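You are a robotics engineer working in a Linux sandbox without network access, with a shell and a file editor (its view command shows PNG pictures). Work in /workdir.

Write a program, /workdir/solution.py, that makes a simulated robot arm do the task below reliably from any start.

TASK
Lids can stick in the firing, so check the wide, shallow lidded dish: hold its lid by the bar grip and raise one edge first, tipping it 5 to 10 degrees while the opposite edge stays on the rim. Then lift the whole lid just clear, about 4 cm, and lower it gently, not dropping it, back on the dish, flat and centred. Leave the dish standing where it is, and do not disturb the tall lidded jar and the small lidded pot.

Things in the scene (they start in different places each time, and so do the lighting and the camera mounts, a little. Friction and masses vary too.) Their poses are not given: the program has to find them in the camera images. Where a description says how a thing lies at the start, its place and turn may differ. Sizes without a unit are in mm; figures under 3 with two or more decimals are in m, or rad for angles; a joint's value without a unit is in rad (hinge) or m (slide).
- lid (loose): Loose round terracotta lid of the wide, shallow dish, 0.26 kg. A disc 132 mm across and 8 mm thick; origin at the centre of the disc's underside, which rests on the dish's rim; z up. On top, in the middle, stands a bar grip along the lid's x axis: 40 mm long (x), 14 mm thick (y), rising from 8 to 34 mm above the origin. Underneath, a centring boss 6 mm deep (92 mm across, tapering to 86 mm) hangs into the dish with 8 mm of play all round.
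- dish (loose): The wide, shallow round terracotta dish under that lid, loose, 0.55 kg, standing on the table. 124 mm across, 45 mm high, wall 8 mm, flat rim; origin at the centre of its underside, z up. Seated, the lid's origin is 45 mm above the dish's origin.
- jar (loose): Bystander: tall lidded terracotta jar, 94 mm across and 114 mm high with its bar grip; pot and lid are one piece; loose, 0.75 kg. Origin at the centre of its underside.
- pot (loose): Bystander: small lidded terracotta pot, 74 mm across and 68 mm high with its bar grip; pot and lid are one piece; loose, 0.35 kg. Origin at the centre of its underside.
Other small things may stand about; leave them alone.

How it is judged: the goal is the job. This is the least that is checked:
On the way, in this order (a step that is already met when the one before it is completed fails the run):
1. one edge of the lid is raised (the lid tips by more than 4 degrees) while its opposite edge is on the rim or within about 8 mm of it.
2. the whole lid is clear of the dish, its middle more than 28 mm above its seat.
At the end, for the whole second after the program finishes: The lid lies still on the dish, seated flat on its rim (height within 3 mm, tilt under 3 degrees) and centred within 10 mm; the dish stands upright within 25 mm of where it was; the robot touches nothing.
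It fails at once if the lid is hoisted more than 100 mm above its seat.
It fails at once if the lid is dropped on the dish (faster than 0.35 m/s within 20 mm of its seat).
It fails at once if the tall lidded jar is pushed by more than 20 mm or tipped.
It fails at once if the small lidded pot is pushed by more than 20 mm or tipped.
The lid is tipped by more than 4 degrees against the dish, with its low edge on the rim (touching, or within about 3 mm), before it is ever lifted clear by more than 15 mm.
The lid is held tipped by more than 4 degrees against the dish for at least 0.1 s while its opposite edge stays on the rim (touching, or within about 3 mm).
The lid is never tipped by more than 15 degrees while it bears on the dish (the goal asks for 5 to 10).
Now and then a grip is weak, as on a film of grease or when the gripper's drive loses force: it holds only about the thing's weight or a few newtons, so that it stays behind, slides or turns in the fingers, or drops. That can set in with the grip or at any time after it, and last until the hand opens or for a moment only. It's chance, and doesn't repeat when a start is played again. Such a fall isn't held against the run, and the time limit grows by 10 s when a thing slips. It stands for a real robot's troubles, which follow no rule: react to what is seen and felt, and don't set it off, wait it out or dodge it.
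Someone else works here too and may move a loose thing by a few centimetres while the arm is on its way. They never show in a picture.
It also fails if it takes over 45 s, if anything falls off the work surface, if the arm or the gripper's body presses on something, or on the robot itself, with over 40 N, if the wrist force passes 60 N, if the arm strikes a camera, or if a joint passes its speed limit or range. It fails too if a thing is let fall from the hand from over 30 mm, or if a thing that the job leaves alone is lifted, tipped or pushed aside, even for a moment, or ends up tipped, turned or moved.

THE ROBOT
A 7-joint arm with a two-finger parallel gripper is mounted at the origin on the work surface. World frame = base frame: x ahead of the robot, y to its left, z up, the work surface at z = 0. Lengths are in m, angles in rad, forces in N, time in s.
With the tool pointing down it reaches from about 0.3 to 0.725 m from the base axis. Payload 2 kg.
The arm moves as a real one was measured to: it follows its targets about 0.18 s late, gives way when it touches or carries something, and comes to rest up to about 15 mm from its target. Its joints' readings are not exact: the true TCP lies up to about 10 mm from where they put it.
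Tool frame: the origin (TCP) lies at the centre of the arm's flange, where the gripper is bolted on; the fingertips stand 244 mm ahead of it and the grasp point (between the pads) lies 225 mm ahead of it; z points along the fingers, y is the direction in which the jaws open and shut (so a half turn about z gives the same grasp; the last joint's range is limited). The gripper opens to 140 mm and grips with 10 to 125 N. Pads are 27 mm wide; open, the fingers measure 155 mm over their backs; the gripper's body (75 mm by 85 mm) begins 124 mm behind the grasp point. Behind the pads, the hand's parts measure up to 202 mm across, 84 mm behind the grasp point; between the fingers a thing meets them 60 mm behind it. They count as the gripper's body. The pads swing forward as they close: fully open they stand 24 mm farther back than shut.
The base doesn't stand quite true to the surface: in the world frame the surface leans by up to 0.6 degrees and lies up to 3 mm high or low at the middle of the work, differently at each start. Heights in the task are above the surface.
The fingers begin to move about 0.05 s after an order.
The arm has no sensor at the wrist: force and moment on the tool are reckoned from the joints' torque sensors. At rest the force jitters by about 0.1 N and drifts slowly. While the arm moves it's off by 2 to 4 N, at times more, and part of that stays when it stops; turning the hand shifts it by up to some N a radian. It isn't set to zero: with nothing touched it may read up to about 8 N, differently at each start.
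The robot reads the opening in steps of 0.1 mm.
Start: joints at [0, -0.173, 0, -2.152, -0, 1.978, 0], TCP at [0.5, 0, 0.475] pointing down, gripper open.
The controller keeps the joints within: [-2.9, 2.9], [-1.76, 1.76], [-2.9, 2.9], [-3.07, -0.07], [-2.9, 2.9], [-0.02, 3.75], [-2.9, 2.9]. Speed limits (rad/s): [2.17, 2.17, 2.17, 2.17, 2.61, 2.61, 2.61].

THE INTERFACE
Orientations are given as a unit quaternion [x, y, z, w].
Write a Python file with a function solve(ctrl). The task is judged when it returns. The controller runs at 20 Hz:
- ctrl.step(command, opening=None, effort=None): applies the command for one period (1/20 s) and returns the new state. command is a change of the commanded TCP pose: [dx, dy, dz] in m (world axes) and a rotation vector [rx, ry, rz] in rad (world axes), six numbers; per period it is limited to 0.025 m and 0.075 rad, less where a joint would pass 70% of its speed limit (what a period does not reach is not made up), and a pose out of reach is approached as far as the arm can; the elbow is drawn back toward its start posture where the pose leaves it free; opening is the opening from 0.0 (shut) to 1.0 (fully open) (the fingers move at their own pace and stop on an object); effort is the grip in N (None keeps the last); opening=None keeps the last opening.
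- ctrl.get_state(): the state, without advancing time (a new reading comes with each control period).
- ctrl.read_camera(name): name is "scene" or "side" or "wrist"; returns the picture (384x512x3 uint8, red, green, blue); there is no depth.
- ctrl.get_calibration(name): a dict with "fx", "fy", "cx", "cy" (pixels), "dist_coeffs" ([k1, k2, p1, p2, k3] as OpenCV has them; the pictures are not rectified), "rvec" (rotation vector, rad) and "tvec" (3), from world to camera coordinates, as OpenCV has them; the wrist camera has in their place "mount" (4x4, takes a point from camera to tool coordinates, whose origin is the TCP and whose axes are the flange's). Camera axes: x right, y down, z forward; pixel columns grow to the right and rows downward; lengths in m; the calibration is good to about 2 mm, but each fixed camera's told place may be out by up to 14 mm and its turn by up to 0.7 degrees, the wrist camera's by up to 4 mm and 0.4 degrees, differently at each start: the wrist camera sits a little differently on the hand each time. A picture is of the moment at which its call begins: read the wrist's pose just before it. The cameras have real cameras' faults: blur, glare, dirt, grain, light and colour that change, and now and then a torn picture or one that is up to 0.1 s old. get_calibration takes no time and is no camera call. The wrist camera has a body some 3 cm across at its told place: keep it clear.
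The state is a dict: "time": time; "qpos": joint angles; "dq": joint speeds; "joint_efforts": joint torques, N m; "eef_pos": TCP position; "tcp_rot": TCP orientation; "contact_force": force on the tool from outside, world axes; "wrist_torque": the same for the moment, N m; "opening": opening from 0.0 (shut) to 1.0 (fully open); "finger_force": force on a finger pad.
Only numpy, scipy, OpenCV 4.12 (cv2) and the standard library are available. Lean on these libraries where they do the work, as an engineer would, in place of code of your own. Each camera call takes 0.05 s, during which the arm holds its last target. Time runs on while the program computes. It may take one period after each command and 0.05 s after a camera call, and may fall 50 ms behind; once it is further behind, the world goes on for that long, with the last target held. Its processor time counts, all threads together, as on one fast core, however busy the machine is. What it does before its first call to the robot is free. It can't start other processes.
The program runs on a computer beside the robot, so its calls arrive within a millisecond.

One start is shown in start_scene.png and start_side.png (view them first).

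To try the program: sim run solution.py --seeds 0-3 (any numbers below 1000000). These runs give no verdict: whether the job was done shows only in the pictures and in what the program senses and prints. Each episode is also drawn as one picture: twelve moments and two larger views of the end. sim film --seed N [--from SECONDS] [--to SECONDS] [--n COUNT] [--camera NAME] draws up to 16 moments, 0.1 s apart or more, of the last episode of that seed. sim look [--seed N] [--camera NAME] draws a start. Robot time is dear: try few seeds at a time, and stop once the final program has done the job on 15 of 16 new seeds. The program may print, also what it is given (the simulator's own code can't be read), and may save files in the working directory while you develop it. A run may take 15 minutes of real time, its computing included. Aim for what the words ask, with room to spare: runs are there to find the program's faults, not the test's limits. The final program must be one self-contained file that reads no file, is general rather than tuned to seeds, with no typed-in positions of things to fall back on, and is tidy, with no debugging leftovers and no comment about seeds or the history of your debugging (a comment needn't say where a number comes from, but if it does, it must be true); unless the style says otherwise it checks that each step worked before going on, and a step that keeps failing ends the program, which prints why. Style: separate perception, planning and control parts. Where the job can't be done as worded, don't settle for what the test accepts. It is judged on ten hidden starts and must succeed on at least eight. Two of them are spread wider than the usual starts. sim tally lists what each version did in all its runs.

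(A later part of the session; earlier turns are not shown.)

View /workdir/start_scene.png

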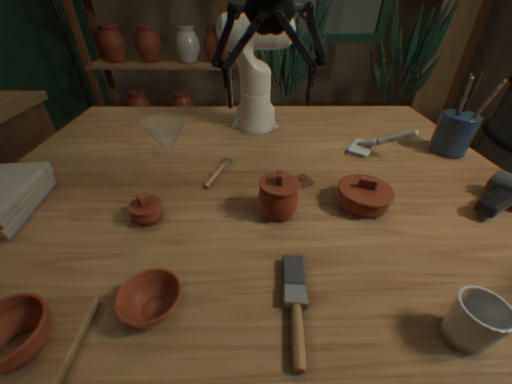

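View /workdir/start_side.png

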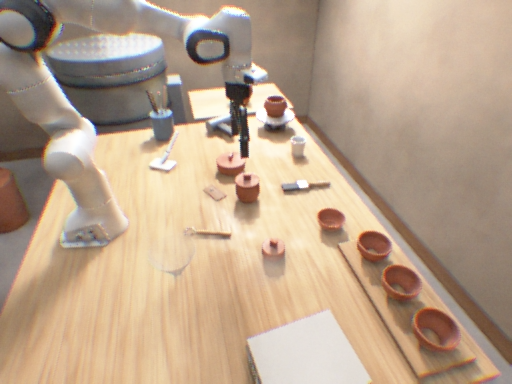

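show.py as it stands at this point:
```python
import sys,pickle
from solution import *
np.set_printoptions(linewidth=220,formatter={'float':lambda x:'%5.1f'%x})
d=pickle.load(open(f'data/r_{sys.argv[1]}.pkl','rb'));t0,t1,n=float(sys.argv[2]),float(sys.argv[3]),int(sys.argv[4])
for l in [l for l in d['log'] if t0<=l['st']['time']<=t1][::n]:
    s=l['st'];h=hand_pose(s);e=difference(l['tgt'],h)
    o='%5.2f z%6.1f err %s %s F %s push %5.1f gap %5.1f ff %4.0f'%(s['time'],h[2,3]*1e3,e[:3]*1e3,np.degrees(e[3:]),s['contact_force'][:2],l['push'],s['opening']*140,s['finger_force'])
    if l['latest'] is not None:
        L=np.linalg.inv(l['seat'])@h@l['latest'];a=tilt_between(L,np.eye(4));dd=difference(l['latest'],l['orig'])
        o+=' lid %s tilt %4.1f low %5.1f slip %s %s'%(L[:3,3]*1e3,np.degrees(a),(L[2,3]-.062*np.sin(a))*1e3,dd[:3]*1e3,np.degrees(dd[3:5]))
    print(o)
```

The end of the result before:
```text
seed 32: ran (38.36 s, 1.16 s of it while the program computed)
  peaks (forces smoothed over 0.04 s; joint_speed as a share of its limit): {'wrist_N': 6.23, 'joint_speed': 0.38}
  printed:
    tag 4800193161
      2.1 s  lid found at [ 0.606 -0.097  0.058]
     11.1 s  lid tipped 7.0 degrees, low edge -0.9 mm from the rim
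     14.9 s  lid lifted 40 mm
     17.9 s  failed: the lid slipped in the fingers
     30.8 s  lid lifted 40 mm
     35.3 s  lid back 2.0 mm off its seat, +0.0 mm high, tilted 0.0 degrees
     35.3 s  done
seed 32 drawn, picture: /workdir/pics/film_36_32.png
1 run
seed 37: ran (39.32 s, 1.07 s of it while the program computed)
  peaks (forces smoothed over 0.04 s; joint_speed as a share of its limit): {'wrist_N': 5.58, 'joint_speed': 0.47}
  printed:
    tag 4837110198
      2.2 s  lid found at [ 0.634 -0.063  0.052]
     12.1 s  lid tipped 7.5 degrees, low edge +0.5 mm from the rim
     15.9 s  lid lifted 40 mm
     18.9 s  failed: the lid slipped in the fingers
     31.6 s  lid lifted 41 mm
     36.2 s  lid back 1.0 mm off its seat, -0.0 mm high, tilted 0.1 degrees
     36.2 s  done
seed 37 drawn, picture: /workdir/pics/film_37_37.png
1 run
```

```bash
cd /workdir; python3 show.py 4800193161 17 31 7 | cut -c1-190; cat solution.py
```

```text
17.04 z  75.5 err [ -1.0   0.6   0.0] [  0.1  -0.0  -0.0] F [  1.5   0.4] push  -2.8 gap  10.9 ff   59 lid [ 11.2  11.2   8.9] tilt  0.1 low   8.8 slip [  0.0   0.0   0.0] [  0.0   0.0]
17.39 z  75.5 err [ -1.1   0.6  -0.0] [  0.1   0.0  -0.0] F [  1.6  -0.5] push   0.7 gap  15.7 ff    0 lid [ 11.3  11.2   9.0] tilt  0.1 low   8.9 slip [  0.0   0.0   0.0] [  0.0   0.0]
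18.14 z  77.8 err [ -0.1   0.0  -0.0] [  0.0   0.0  -0.0] F [ -0.4  -0.6] push  -3.3 gap  10.4 ff   60 lid [ 12.0  12.6   4.1] tilt  5.4 low  -1.7 slip [  0.0   0.0   0.0] [  0.0   0.0]
18.49 z  77.8 err [ -2.7  -0.2  -0.0] [  0.0   0.9  -0.0] F [ -0.1  -0.2] push  -2.9 gap  10.4 ff   60 lid [ 12.0  12.5   4.1] tilt  5.4 low  -1.7 slip [  0.0   0.0   0.0] [  0.0   0.0]
18.84 z  77.5 err [  1.7  -1.3   0.2] [ -0.1   0.6  -0.0] F [  0.9  -1.6] push  -2.2 gap  10.4 ff   60 lid [  4.1   6.5   4.0] tilt  3.4 low   0.3 slip [  0.0   0.0   0.0] [  0.0   0.0]
19.19 z  77.5 err [ -2.3  -0.8   0.0] [ -0.1   0.6   0.1] F [  1.5  -1.0] push  -3.6 gap  10.4 ff   60 lid [  3.6   4.6   4.1] tilt  1.6 low   2.3 slip [  0.0   0.0   0.0] [  0.0   0.0]
19.54 z  77.1 err [ -1.1  -1.0   0.4] [ -0.2   0.2   0.1] F [  0.7  -0.5] push  -5.4 gap  10.4 ff   60 lid [  0.2   1.6   3.7] tilt  0.3 low   3.4 slip [  0.0   0.0   0.0] [  0.0   0.0]
19.89 z  77.8 err [ -0.5  -0.7  -0.4] [ -0.2  -0.0   0.1] F [  0.6  -1.0] push  -3.7 gap  10.4 ff   60 lid [ -0.1   0.9   4.5] tilt  0.2 low   4.3 slip [  0.0   0.0   0.0] [  0.0   0.0]
20.24 z  76.2 err [  0.3  -0.3  -1.9] [ -0.1  -0.2   0.1] F [ -0.8   0.4] push  -2.8 gap  10.4 ff   60 lid [ -0.4  -0.0   2.8] tilt  0.2 low   2.6 slip [  0.0   0.0   0.0] [  0.0   0.0]
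20.59 z  74.5 err [  1.1  -0.3  -4.3] [ -0.0  -0.3   0.0] F [ -1.3  -1.6] push   0.4 gap  10.4 ff   60 lid [ -1.0  -0.6   1.1] tilt  0.4 low   0.7 slip [  0.0   0.0   0.0] [  0.0   0.0]
20.94 z  73.9 err [ -0.9   0.2  -4.5] [ -0.0  -0.1   0.0] F [ -1.9  -1.3] push   0.9 gap  10.4 ff   61 lid [  0.9   0.4   0.5] tilt  0.1 low   0.4 slip [  0.0   0.0   0.0] [  0.0   0.0]
21.29 z  73.8 err [ -0.1   0.0   0.0] [  0.0   0.0  -0.0] F [ -0.5   0.3] push  -1.3 gap  12.2 ff   32 lid [  1.2   0.5   0.4] tilt  0.0 low   0.3 slip [  0.0   0.0   0.0] [  0.0   0.0]
21.64 z  73.8 err [ -0.6   0.4  -0.0] [  0.0   0.1   0.0] F [  0.6  -0.5] push  -1.0 gap  39.8 ff    0 lid [  1.8   0.5   0.4] tilt  0.1 low   0.3 slip [  0.0   0.0   0.0] [  0.0   0.0]
21.99 z  73.8 err [ -0.6   0.1  -0.0] [  0.0   0.1  -0.0] F [  0.4  -0.6] push  -1.4 gap  56.0 ff    0 lid [  1.7   0.7   0.4] tilt  0.1 low   0.3 slip [  0.0   0.0   0.0] [  0.0   0.0]
22.64 z  73.8 err [ -0.6   0.2  -0.0] [  0.0   0.1  -0.0] F [  0.6  -1.2] push   0.1 gap  56.0 ff    0
22.99 z  74.0 err [ -3.5   1.0  -2.1] [  0.1  -0.8   0.0] F [  1.2   1.3] push   0.9 gap  56.0 ff    0
23.34 z  64.9 err [ -4.8   1.5   4.0] [  0.3  -0.9   0.0] F [  0.6   1.1] push   0.4 gap  56.0 ff    0
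23.69 z  70.3 err [  1.1   0.8  -3.6] [  0.4  -0.2   0.0] F [  0.1  -0.6] push   1.5 gap  56.0 ff    0
24.04 z  66.6 err [  3.4   0.7  -0.1] [  0.5   0.0   0.1] F [  1.1  -1.3] push   1.0 gap  56.0 ff    0
24.39 z  66.6 err [  3.4   1.0  -0.1] [  0.3   0.1   0.3] F [ -0.4  -0.5] push  -0.1 gap  56.0 ff    0
24.74 z  66.9 err [  3.0   0.3  -0.3] [  0.2   0.1   0.4] F [ -1.0   0.2] push   1.0 gap  56.0 ff    0
25.40 z  66.5 err [ -0.8   0.6  -0.0] [  0.0   0.3   0.0] F [  0.8   0.7] push   0.6 gap  56.0 ff    0
25.75 z  66.6 err [ -0.5   1.1  -0.2] [ -0.2   0.3  -0.1] F [ -0.1   0.2] push   0.5 gap  56.0 ff    0
26.10 z  66.5 err [ -0.2  -0.5  -0.2] [ -0.2   0.1  -0.2] F [ -0.2  -0.4] push   1.4 gap  56.0 ff    0
26.45 z  66.2 err [ -0.2  -0.4   0.2] [ -0.2   0.0  -0.2] F [  0.1  -0.3] push   0.7 gap  32.2 ff    0
26.80 z  66.6 err [ -0.3  -0.7  -0.2] [ -0.2  -0.0  -0.2] F [  0.8  -0.7] push   2.3 gap  10.9 ff   60
27.30 z  66.6 err [ -0.4  -0.6  -0.2] [ -0.2  -0.0  -0.2] F [  0.8  -0.7] push   0.7 gap  10.9 ff   59 lid [  0.4   2.3   0.2] tilt  0.1 low   0.1 slip [  0.0   0.0   0.0] [  0.0   0.0]
27.70 z  66.6 err [ -0.4  -0.7   4.3] [ -0.2  -0.0  -0.2] F [  0.6  -1.0] push   0.2 gap  10.9 ff   59 lid [  0.4   2.4   0.2] tilt  0.1 low   0.1 slip [ -0.0  -0.0  -0.0] [  0.1   0.1]
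28.10 z  69.9 err [ -0.4  -2.2   9.9] [ -0.3  -0.3  -0.1] F [ -0.6   0.8] push  -3.5 gap  10.9 ff   59 lid [ -0.5   3.4   3.6] tilt  0.3 low   3.2 slip [ -0.0  -0.0   0.0] [  0.0   0.1]
28.55 z  86.9 err [ -1.2  -1.0  -0.6] [ -0.2   0.0   0.0] F [  1.2   1.2] push  -3.0 gap  10.9 ff   59 lid [  1.4   2.9  20.5] tilt  0.1 low  20.4 slip [ -0.1  -0.0   0.1] [ -0.2   0.1]
28.95 z  87.4 err [ -1.1  -0.3   4.1] [ -0.0  -0.0   0.1] F [  2.0   0.4] push  -4.5 gap  10.9 ff   59 lid [  1.4   1.9  21.0] tilt  0.2 low  20.8 slip [ -0.1  -0.1   0.0] [  0.0  -0.1]
29.40 z 102.8 err [  0.8  -0.2   0.9] [  0.1   0.0   0.2] F [  0.7  -0.5] push  -3.1 gap  10.9 ff   59 lid [ -0.7  -0.3  36.5] tilt  0.2 low  36.3 slip [ -0.1  -0.0   0.1] [  0.0  -0.0]
29.80 z 108.2 err [  1.6  -0.1  -1.8] [  0.2   0.0   0.3] F [  1.6   0.6] push  -2.1 gap  10.9 ff   59 lid [ -1.3  -1.0  42.0] tilt  0.2 low  41.8 slip [ -0.1  -0.0   0.2] [ -0.1   0.1]
30.20 z 108.1 err [  1.6  -0.1  -1.8] [  0.2   0.0   0.3] F [  1.7   0.2] push  -2.1 gap  10.9 ff   59 lid [ -1.3  -1.0  41.9] tilt  0.4 low  41.5 slip [ -0.1   0.0   0.1] [ -0.2   0.0]
30.80 z 106.3 err [  1.2   0.0   0.1] [  0.2  -0.1   0.3] F [  1.9   0.5] push  -3.1 gap  10.9 ff   59 lid [ -1.0  -0.8  40.1] tilt  0.2 low  39.8 slip [  0.0   0.0   0.0] [  0.0   0.0]
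"""Check that the lid of the wide dish is free: tip it, lift it clear, put it back.

The fixed cameras find the dish roughly. The wrist camera then measures the lid's
edge, both before the grasp and all the while it is held, so that a slip is seen.

Poses are 4x4 matrices with z up and x along the bar grip. A lid pose has its origin
at the centre of the lid's visible edge, a hand pose between the shut fingertips.
"""
from collections import deque
from contextlib import suppress

import cv2
import numpy as np
from scipy.ndimage import gaussian_filter, maximum_filter
from scipy.optimize import least_squares
from scipy.spatial.transform import Rotation

# The things (m)
LID_RADIUS = 0.066
LID_THICKNESS = 0.008
LID_TOP = 0.053
RIM_RADIUS = 0.062
LID_PLAY = 0.008
BAR_LENGTH, BAR_WIDTH, BAR_HEIGHT = 0.040, 0.014, 0.026
# Outlines of round things, as (radius, height) of their circles, the top one last
LID_OUTLINE = ((LID_RADIUS, LID_TOP),)
DISH_OUTLINE = ((0.056, 0.0), (LID_RADIUS, LID_TOP - LID_THICKNESS), (LID_RADIUS, LID_TOP))

# The robot
PERIOD = 0.05
ARM_LAG = 0.18
REACH = (0.30, 0.725)
STROKE = 0.140
TOOL_TO_HAND = np.array([[1, 0, 0, 0], [0, -1, 0, 0], [0, 0, -1, 0.244], [0, 0, 0, 1.0]])

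# The job
SURVEY_HEIGHT = 0.135       # fingertips above the lid; clears the tall jar
HOVER_HEIGHT = 0.048        # clears the bar grip
GRASP_HEIGHT = 0.008
READY_OPENING = 0.056       # keeps the fingers within the lid's footprint
GRIP_FORCE = 60.0
TIP_ANGLE = np.radians(7.5)
LIFT_HEIGHT = 0.040
PRESS_DEPTH = 0.004         # aimed this far into the rim; the force limit stops the hand
PRESS_FORCE = 2.0
BUMP_FORCE = 7.0            # a descent stops at this force
STUCK_FORCE = 25.0          # a lift stops at this force
SLIP_DISTANCE = 0.0035
SLIP_ANGLE = np.radians(3.5)
MAX_ATTEMPTS = 7
LATEST_REPEAT = 28.0        # s; after this there is no time to repeat a lift that was done


class StepFailed(Exception):
    """A step did not have the effect it should have had."""


class Bumped(StepFailed):
    """The hand has met something on its way down."""


# ---------------------------------------------------------------- geometry

def frame(position=(0, 0, 0), rotvec=(0, 0, 0)):
    pose = np.eye(4)
    pose[:3, :3] = Rotation.from_rotvec(rotvec).as_matrix()
    pose[:3, 3] = position
    return pose


def transform(pose, points):
    return points @ pose[:3, :3].T + pose[:3, 3]


def difference(goal, start):
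    """Shift and rotation vector, in world axes, that take start to goal."""
    turn = Rotation.from_matrix(goal[:3, :3] @ start[:3, :3].T).as_rotvec()
    return np.r_[goal[:3, 3] - start[:3, 3], turn]


def displaced(pose, change):
    """The pose after a change of the kind that difference() returns."""
    moved = frame(pose[:3, 3] + change[:3], change[3:])
    moved[:3, :3] = moved[:3, :3] @ pose[:3, :3]
    return moved


def raised(pose, height):
    return pose @ frame((0, 0, height))


def heading(pose):
    return np.arctan2(pose[1, 0], pose[0, 0])


def tilt_between(a, b):
    return np.arccos(np.clip(a[:3, 2] @ b[:3, 2], -1, 1))


def close_to(a, b, distance, tilt):
    return np.linalg.norm(a[:3, 3] - b[:3, 3]) < distance and tilt_between(a, b) < tilt


def position_in(reference, pose):
    """Distance of pose from the z axis of reference, and its height along it."""
    x, y, z = (np.linalg.inv(reference) @ pose)[:3, 3]
    return np.hypot(x, y), z


def grid(xs, ys, z):
    x, y = np.meshgrid(xs, ys, indexing="ij")
    return np.stack([x, y, np.full_like(x, z)], -1)


def median_pose(poses):
    return displaced(poses[0], np.median([difference(p, poses[0]) for p in poses], axis=0))


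# -------------------------------------------------------------- perception

SPOKES = np.array([(np.cos(a), np.sin(a), 0) for a in np.radians(np.arange(0, 360, 2.5))])
MIN_EDGE_POINTS = 0.3 * len(SPOKES)


class View:
    """A picture and the pose of the camera that took it."""

    def __init__(self, image, calibration, hand=None):
        self.image = image.astype(np.float32)
        self.calibration = calibration
        self.hand = hand
        if hand is None:
            self.pose = np.linalg.inv(frame(calibration["tvec"], calibration["rvec"]))
        else:
            self.pose = hand @ np.linalg.inv(TOOL_TO_HAND) @ np.asarray(calibration["mount"])
        self.eye = self.pose[:3, 3]

    def sample(self, picture, points):
        """Values of picture at a 2-D array of world points; NaN where they are out of view."""
        c = self.calibration
        local = transform(np.linalg.inv(self.pose), points)
        matrix = np.array([[c["fx"], 0, c["cx"]], [0, c["fy"], c["cy"]], [0, 0, 1]])
        pixels, _ = cv2.projectPoints(local.reshape(-1, 3), np.zeros(3), np.zeros(3), matrix,
                                      np.asarray(c["dist_coeffs"], float))
        pixels = pixels.reshape(*points.shape[:2], 2).astype(np.float32)
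        return cv2.remap(picture, pixels, None, cv2.INTER_LINEAR, borderValue=(np.nan,) * 4)


def outline_scores(view, outline, xs, ys, bearings=None):
    """How well a terracotta thing of this outline, standing at each (x, y), fits the view.

    The score, 1 at best, is the fall in redness across the silhouette's border.
    """
    if bearings is None:
        bearings = np.linspace(0, 2 * np.pi, 24, endpoint=False)
    cell, margin, top = xs[1] - xs[0], 0.13, outline[-1][1]
    map_xs = np.arange(xs[0] - margin, xs[-1] + margin, cell)
    map_ys = np.arange(ys[0] - margin, ys[-1] + margin, cell)
    smooth = cv2.GaussianBlur(view.image, (0, 0), 1.0) + 4
    red = view.sample(np.log(smooth[..., 0] / smooth[..., 1]), grid(map_xs, map_ys, top))
    red = np.clip((red - np.nanmedian(red)) / 0.3, -0.3, 1)

    def red_at(points):
        index = ((points - (map_xs[0], map_ys[0])) / cell).astype(np.float32)
        return cv2.remap(red, index[..., 1], index[..., 0], cv2.INTER_LINEAR)

    # Seen from the camera, each circle of the outline is a circle in the plane of the top one.
    scales = np.array([(view.eye[2] - top) / (view.eye[2] - z) for _, z in outline])
    radii = scales * [r for r, _ in outline]
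    centres = view.eye[:2] + scales[:, None, None, None] * (grid(xs, ys, 0) - view.eye)[..., :2]
    falls = []
    for bearing in bearings:
        out = np.array([np.cos(bearing), np.sin(bearing)])
        outermost = np.argmax(centres @ out + radii[:, None, None], axis=0)[..., None]
        border = np.take_along_axis(centres, outermost[None], 0)[0] + radii[outermost] * out
        fall = red_at(border - 0.006 * out) - red_at(border + 0.006 * out)
        falls.append(np.clip(2 * np.nan_to_num(fall), -0.4, 1))
    return np.mean(falls, axis=0)


def dish_candidates(scene, side):
    """Likely places (x, y) of the lidded dish within reach, the best first."""
    limit = REACH[1] + 0.04
    xs, ys = np.arange(0.2, limit, 0.006), np.arange(-0.55, 0.55, 0.006)
    # The side camera is farther off and the hand may hide the dish from it, so it counts less.
    scores = outline_scores(scene, DISH_OUTLINE, xs, ys)
    scores += 0.4 * maximum_filter(outline_scores(side, DISH_OUTLINE, xs, ys), 7)
    places = grid(xs, ys, 0)[..., :2]
    peaks = (scores == maximum_filter(scores, 21)) & (scores > 0.45)
    peaks &= np.linalg.norm(places, axis=-1) < limit
    return places[peaks][np.argsort(-scores[peaks])]


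def best_place(view, outline, near, span, cell, bearings=None):
    steps = np.arange(-span, span, cell)
    xs, ys = near[0] + steps, near[1] + steps
    scores = gaussian_filter(outline_scores(view, outline, xs, ys, bearings), 0.003 / cell)
    i, j = np.unravel_index(scores.argmax(), scores.shape)
    return np.array([xs[i], ys[j]])


def dish_foot(scene, near):
    """The dish's place from its side facing the camera, which a raised lid does not hide."""
    towards = scene.eye[:2] - near
    bearings = np.arctan2(towards[1], towards[0]) + np.linspace(-1.3, 1.3, 17)
    return best_place(scene, (DISH_OUTLINE[0], (RIM_RADIUS, LID_TOP - LID_THICKNESS)),
                      near, 0.07, 0.002, bearings)


def clay_picture(view, lid):
    """Red in excess of the table's tint: about zero on wood, in shadow and on the fingers.

    Some blue is mixed in so that white highlights on the lid's edge count as lid.
    """
    mix = np.array([1, 0, 0.5], np.float32)
    radii = LID_RADIUS + np.arange(0.010, 0.035, 0.006)
    around = view.sample(view.image, transform(lid, SPOKES[:, None] * radii[:, None]))
    around = np.nan_to_num(around).reshape(-1, 3)
    table = around[around[:, 1] >= np.median(around[:, 1])]
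    tint = np.median(table @ mix / (table[:, 1] + 1e-3))
    return cv2.GaussianBlur(view.image @ mix - tint * view.image[..., 1], (0, 0), 0.8)


def edge_points(view, clay, lid, window):
    """Points, in the lid's frame and near its edge, at which the clay ends going outward."""
    radii = LID_RADIUS + np.arange(-window - 0.002, window + 0.002, 0.0002)
    profiles = np.nan_to_num(view.sample(clay, transform(lid, SPOKES[:, None] * radii[:, None])))
    fall = -gaussian_filter(profiles, (0.6, 3), order=(0, 1), mode=("wrap", "nearest"))
    peaks = (fall == maximum_filter(fall, (1, 15))) & (np.abs(radii - LID_RADIUS) < window)
    spoke, at = np.nonzero(peaks & (fall > 0.3 * np.percentile(fall.max(1), 80)))
    return SPOKES[spoke] * radii[at, None]


def consensus_circle(points):
    """Centre and radius of the lid-sized circle through most points, by random sampling.

    This keeps the lid's edge apart from the dish's rim when that shows beside it.
< truncated lines 273-474 >
...eat, lid)[0] < 0.005


# ----------------------------------------------------------------- control

def hand_pose(state):
    tool = frame(state["eef_pos"], Rotation.from_quat(state["tcp_rot"]).as_rotvec())
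    return tool @ TOOL_TO_HAND


class Arm:
    """Servos the fingertips to a target, making up for the friction in the joints."""

    GAIN = 0.5
    INTEGRAL_GAIN = 4.0         # 1/s
    FORCE_GAIN = 0.004          # m/s per N
    TRIM_LIMIT = np.array([0.035] * 3 + [0.07] * 3)

    def __init__(self, ctrl):
        self.ctrl = ctrl
        self.stop()
        self.command = self.target @ np.linalg.inv(TOOL_TO_HAND)
        self.trim = np.zeros(6)
        self.opening = STROKE
        self.free_force = 0.0
        self.pressing = False

    @property
    def time(self):
        return self.ctrl.get_state()["time"]

    @property
    def hand(self):
        return hand_pose(self.ctrl.get_state())

    @property
    def gap(self):
        return self.ctrl.get_state()["opening"] * STROKE

    @property
    def squeeze(self):
        return self.ctrl.get_state()["finger_force"]

    @property
    def push(self):
        """Upward force on the hand, beyond what it felt at the last tare."""
        return self.ctrl.get_state()["contact_force"][2] - self.free_force

    def tare(self):
        readings = []
        self.hold(0.2, lambda: readings.append(self.push))
        self.free_force += np.mean(readings)

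    def guard(self):
        if self.push > BUMP_FORCE:
            self.stop()
            raise Bumped("the hand met something on its way down")

    def step(self, target):
        now = self.time
        while len(self.history) > 1 and self.history[1][0] <= now - ARM_LAG:
            self.history.popleft()
        error = difference(self.history[0][1], self.hand)
        rate = self.INTEGRAL_GAIN * error
        if self.pressing:
            # The force reading is rough, so more is allowed while the hand is above the rim.
            allowed = np.interp(-error[2] - PRESS_DEPTH, (0, 0.002), (PRESS_FORCE, 3 * PRESS_FORCE))
            rate[2] = max(rate[2], self.FORCE_GAIN * (self.push - allowed))
        self.trim = np.clip(self.trim + rate * PERIOD, -self.TRIM_LIMIT, self.TRIM_LIMIT)
        wanted = displaced(target, self.trim + self.GAIN * error) @ np.linalg.inv(TOOL_TO_HAND)
        change = difference(wanted, self.command)
        change /= max(1, np.linalg.norm(change[:3]) / 0.024, np.linalg.norm(change[3:]) / 0.072)
        self.ctrl.step(change, self.opening / STROKE, GRIP_FORCE)
        self.command = displaced(self.command, change)
        self.target = target
        self.history.append((now, target))

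    def follow(self, path, duration, watch=None):
        """Run along path(0..1) with smooth ends. watch() is called each period and may raise."""
        start, share = self.time, 0.0
        while share < 1:
            share = min(1.0, (self.time - start + PERIOD) / duration)
            self.step(path(share * share * (3 - 2 * share)))
            if watch:
                watch()

    def move(self, goal, speed, watch=None):
        self.follow(straight(self.target, goal), travel_time(self.target, goal, speed), watch)

    def hold(self, duration, watch=None):
        target = self.target
        self.follow(lambda _: target, duration, watch)

    def settle(self, tolerance, timeout=1.2, watch=None):
        """Hold until the hand is at its target; an angle counts as it would at the lid's edge."""
        end = self.time + timeout
        self.hold(ARM_LAG, watch)
        while self.time < end:
            error = difference(self.target, self.hand)
            if max(np.linalg.norm(error[:3]), LID_RADIUS * np.linalg.norm(error[3:])) < tolerance:
                break
            self.hold(PERIOD, watch)

    def stop(self):
        """Make the present pose the target."""
        self.target = self.hand
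        self.history = deque([(self.time, self.target)])

    def move_fingers(self, opening, speed=0.08):
        while abs(self.opening - opening) > 1e-6:
            self.opening += np.clip(opening - self.opening, -speed * PERIOD, speed * PERIOD)
            self.step(self.target)
        self.hold(0.25)


class Grip:
    """The lid in the fingers: where it sits, and whether it stays there."""

    LOOK_EVERY = 0.24

    def __init__(self, arm, eyes, lid):
        self.arm, self.eyes = arm, eyes
        if abs(arm.gap - BAR_WIDTH) > 0.006:
            raise StepFailed(f"the fingers closed to {arm.gap * 1000:.0f} mm, not on the bar")
        self.latest = np.linalg.inv(arm.hand) @ lid
        if self.look(3) is None:
            raise StepFailed("the lid is not to be seen in the fingers")
        self.rebase()

    @property
    def lid(self):
        return self.arm.hand @ self.latest

    def rebase(self):
        """Plan moves, and judge slips, from where the lid now sits in the fingers."""
        self.base = self.latest

    def hand_for(self, lid):
        return lid @ np.linalg.inv(self.base)

    def look(self, pictures):
        pose = self.eyes.lid_in_hand(self.latest, pictures)
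        self.last_look = self.arm.time
        if pose is not None:
            self.latest = pose
        return pose

    def has_moved(self, pose):
        return pose is None or not close_to(pose, self.base, SLIP_DISTANCE, SLIP_ANGLE)

    def check_place(self):
        if self.has_moved(self.look(3)):
            raise StepFailed("the lid slipped in the fingers")

    def check_present(self):
        if self.arm.gap < BAR_WIDTH / 2:
            raise StepFailed("the lid left the fingers")

    def watch_slip(self):
        self.check_present()
        if self.arm.time - self.last_look > self.LOOK_EVERY and self.has_moved(self.look(1)):
            self.check_place()

    def watch(self):
        if self.arm.squeeze < GRIP_FORCE / 2:
            raise StepFailed(f"the grip has weakened to {self.arm.squeeze:.0f} N")
        self.watch_slip()


# ---------------------------------------------------------------- sequence

class LidCheck:
    """The steps of the job, each checked, and the recovery when one fails."""

    def __init__(self, ctrl):
        self.arm, self.eyes = Arm(ctrl), Eyes(ctrl)
        self.lid = None         # the lid as last seen at rest
        self.seat = None        # its pose when it lies properly on the dish
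        self.foot = None        # where the scene camera saw the dish at that time
        self.grip = None
        self.tip_done = False
        self.lift_done = False

    def report(self, text):
        print(f"{self.arm.time:5.1f} s  {text}")

    def run(self):
        for _ in range(MAX_ATTEMPTS):
            try:
                self.attempt()
                self.report("done")
                break
            except StepFailed as failure:
                self.report(f"failed: {failure}")
                self.let_go()
        else:
            self.report(f"giving up after {MAX_ATTEMPTS} attempts")
        self.rise_to(SURVEY_HEIGHT)

    def attempt(self):
        if self.lid is None:
            self.find()
        else:
            self.look_again()
        if self.lift_done and self.arm.time > LATEST_REPEAT and is_seated(self.lid, self.seat):
            self.report("the lid lies on its seat, and there is no time to lower it anew")
            return
        self.approach()
        self.grasp()
        if not self.tip_done:
            self.tip()
        self.lift()
        self.lower()
        self.release()
        self.inspect()

    def find(self):
        """Look down on the likely places until one of them shows the wide lid."""
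        arm = self.arm
        if arm.target[2, 3] < LID_TOP + SURVEY_HEIGHT:
            self.rise_to(SURVEY_HEIGHT)
        arm.opening = STROKE
        for place in self.eyes.dish_candidates()[:2]:
            arm.move(survey_pose(place, heading(arm.target)), 0.25)
            arm.settle(0.004)
            try:
                lid = self.eyes.resting_lid(place)
            except StepFailed as failure:
                self.report(f"at {place.round(3)}: {failure}")
                continue
            self.lid = facing(lid, np.arctan2(place[1], place[0]))
            self.report(f"lid found at {self.lid[:3, 3].round(3)}")
            return
        raise StepFailed("the wide dish was not found")

    def look_again(self):
        """Measure the resting lid anew. If it is not seen, the next attempt searches for it."""
        last, self.lid = self.lid, None
        self.lid = facing(self.eyes.resting_lid(last[:2, 3]), heading(last))

    def approach(self):
        """Bring the open fingers down around the bar, looking again after each move."""
        arm = self.arm
        arm.opening = READY_OPENING
        for _ in range(6):
            height = position_in(self.lid, arm.hand)[1]
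            if not lined_up(arm.hand, self.lid) or height > HOVER_HEIGHT + 0.015:
                if height < HOVER_HEIGHT - 0.010:
                    self.rise_to(HOVER_HEIGHT + 0.005)
                arm.move(raised(self.lid, HOVER_HEIGHT), 0.10)
                arm.settle(0.003)
            elif height > GRASP_HEIGHT + 0.006:
                arm.tare()
                arm.move(raised(self.lid, GRASP_HEIGHT), 0.045, arm.guard)
                arm.settle(0.002, watch=arm.guard)
            else:
                return
            self.look_again()
        raise StepFailed("the fingers did not get around the bar")

    def grasp(self):
        arm = self.arm
        arm.move(raised(self.lid, GRASP_HEIGHT), 0.03, arm.guard)
        arm.settle(0.001, 0.6, arm.guard)
        self.note_seat()
        arm.tare()
        arm.pressing = True
        arm.move_fingers(0.0)
        self.grip = Grip(arm, self.eyes, self.lid)
        self.grip.watch()

    def note_seat(self):
        """The lid's first pose is its seat, unless it now lies flat beyond its play from it,
        which means that the dish was moved."""
        if self.seat is None or (lies_flat(self.lid, self.seat)
                                 and position_in(self.seat, self.lid)[0] > LID_PLAY + 0.003):
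            self.seat = self.lid
            self.foot = self.eyes.dish_foot(self.seat[:2, 3])
        self.seat = turned_like(self.seat, self.lid)

    def tip(self):
        """Raise one edge of the lid while the other bears lightly on the rim."""
        arm, grip, seat = self.arm, self.grip, self.seat
        side = hinge_side(seat)

        def path(share):
            depth = PRESS_DEPTH * min(1.0, 4 * share)
            return grip.hand_for(tipped(raised(seat, -depth), side, share * TIP_ANGLE))

        arm.move(path(0), 0.02, grip.watch)
        arm.follow(path, 2.2, grip.watch)
        arm.hold(0.6, grip.watch)
        grip.check_place()
        angle = np.degrees(tilt_between(grip.lid, seat))
        hinge = frame(hinge_point(side))
        gap = position_in(seat @ hinge, grip.lid @ hinge)[1]
        on_rim = gap < (0.004 if arm.push > PRESS_FORCE / 2 else 0.002)
        result = f"lid tipped {angle:.1f} degrees, low edge {gap * 1000:+.1f} mm from the rim"
        if not (5.5 < angle < 10 and on_rim):
            raise StepFailed(result)
        self.report(result)
        self.tip_done = True

    def lift(self):
        arm, grip = self.arm, self.grip

        def watch():
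            if arm.push < -STUCK_FORCE:
                raise StepFailed("the lid is stuck")
            grip.watch()

        # Leaning the hand makes it sway, so the lid is levelled only once its boss is out.
        if position_in(self.seat, grip.lid)[1] < LIFT_HEIGHT / 2:
            arm.move(frame((0, 0, LIFT_HEIGHT / 2)) @ arm.target, 0.02, watch)
        arm.move(grip.hand_for(raised(self.seat, LIFT_HEIGHT)), 0.033, watch)
        arm.settle(0.002, watch=watch)
        grip.check_place()
        grip.rebase()
        height = position_in(self.seat, grip.lid)[1]
        result = f"lid lifted {height * 1000:.0f} mm"
        if abs(height - LIFT_HEIGHT) > 0.007:
            raise StepFailed(result)
        self.report(result)
        self.lift_done = True

    def lower(self):
        """Put the lid on its seat; if it lands high, see where the dish is and try once more."""
        for last_try in (False, True):
            self.touch_down(self.grip.watch_slip)
            self.grip.check_place()
            height = position_in(self.seat, self.grip.lid)[1]
            if height < 0.003:
                return
            result = f"the lid landed {height * 1000:.0f} mm above its seat"
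            if last_try:
                raise StepFailed(result)
            self.report(result)
            self.lift()
            foot = self.eyes.dish_foot(self.seat[:2, 3])
            self.seat = frame((*(foot - self.foot), 0)) @ self.seat
            self.foot = foot
            self.lift()

    def touch_down(self, watch):
        """Lower the held lid, flat and centred and slowly at the last, until it bears."""
        arm, grip = self.arm, self.grip

        def guarded():
            watch()
            arm.guard()

        with suppress(Bumped):
            height = np.clip(position_in(self.seat, grip.lid)[1], 0.0, 0.010)
            arm.move(grip.hand_for(raised(self.seat, height)), 0.035, guarded)
            arm.settle(0.0015, 0.6, guarded)
            arm.move(grip.hand_for(raised(self.seat, -PRESS_DEPTH)), 0.013, guarded)
            end = arm.time + 1.2
            arm.hold(0.3, guarded)
            while arm.push < PRESS_FORCE / 2 and arm.time < end:
                arm.hold(PERIOD, guarded)

    def release(self):
        self.arm.stop()
        self.arm.move_fingers(READY_OPENING)
        self.arm.pressing = False
        self.grip = None

    def inspect(self):
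        self.look_again()
        offset, height = position_in(self.seat, self.lid)
        result = (f"lid back {offset * 1000:.1f} mm off its seat, {height * 1000:+.1f} mm high, "
                  f"tilted {np.degrees(tilt_between(self.lid, self.seat)):.1f} degrees")
        if not is_seated(self.lid, self.seat):
            raise StepFailed(result)
        self.report(result)

    def let_go(self):
        """After a failed step: set the lid down if it is held off its seat, then open."""
        arm, grip = self.arm, self.grip
        arm.stop()
        if grip is not None:
            grip.look(2)
            grip.rebase()
            if not lies_flat(grip.lid, self.seat):
                try:
                    grip.check_present()
                    self.touch_down(grip.check_present)
                except StepFailed as failure:
                    self.report(str(failure))
        if arm.opening < READY_OPENING:
            self.release()

    def rise_to(self, height):
        here = self.arm.target
        upright = frame((*here[:2, 3], LID_TOP + height), (0, 0, heading(here)))
        self.arm.move(upright, 0.10)
        self.arm.settle(0.005)


def solve(ctrl):
    LidCheck(ctrl).run()
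```

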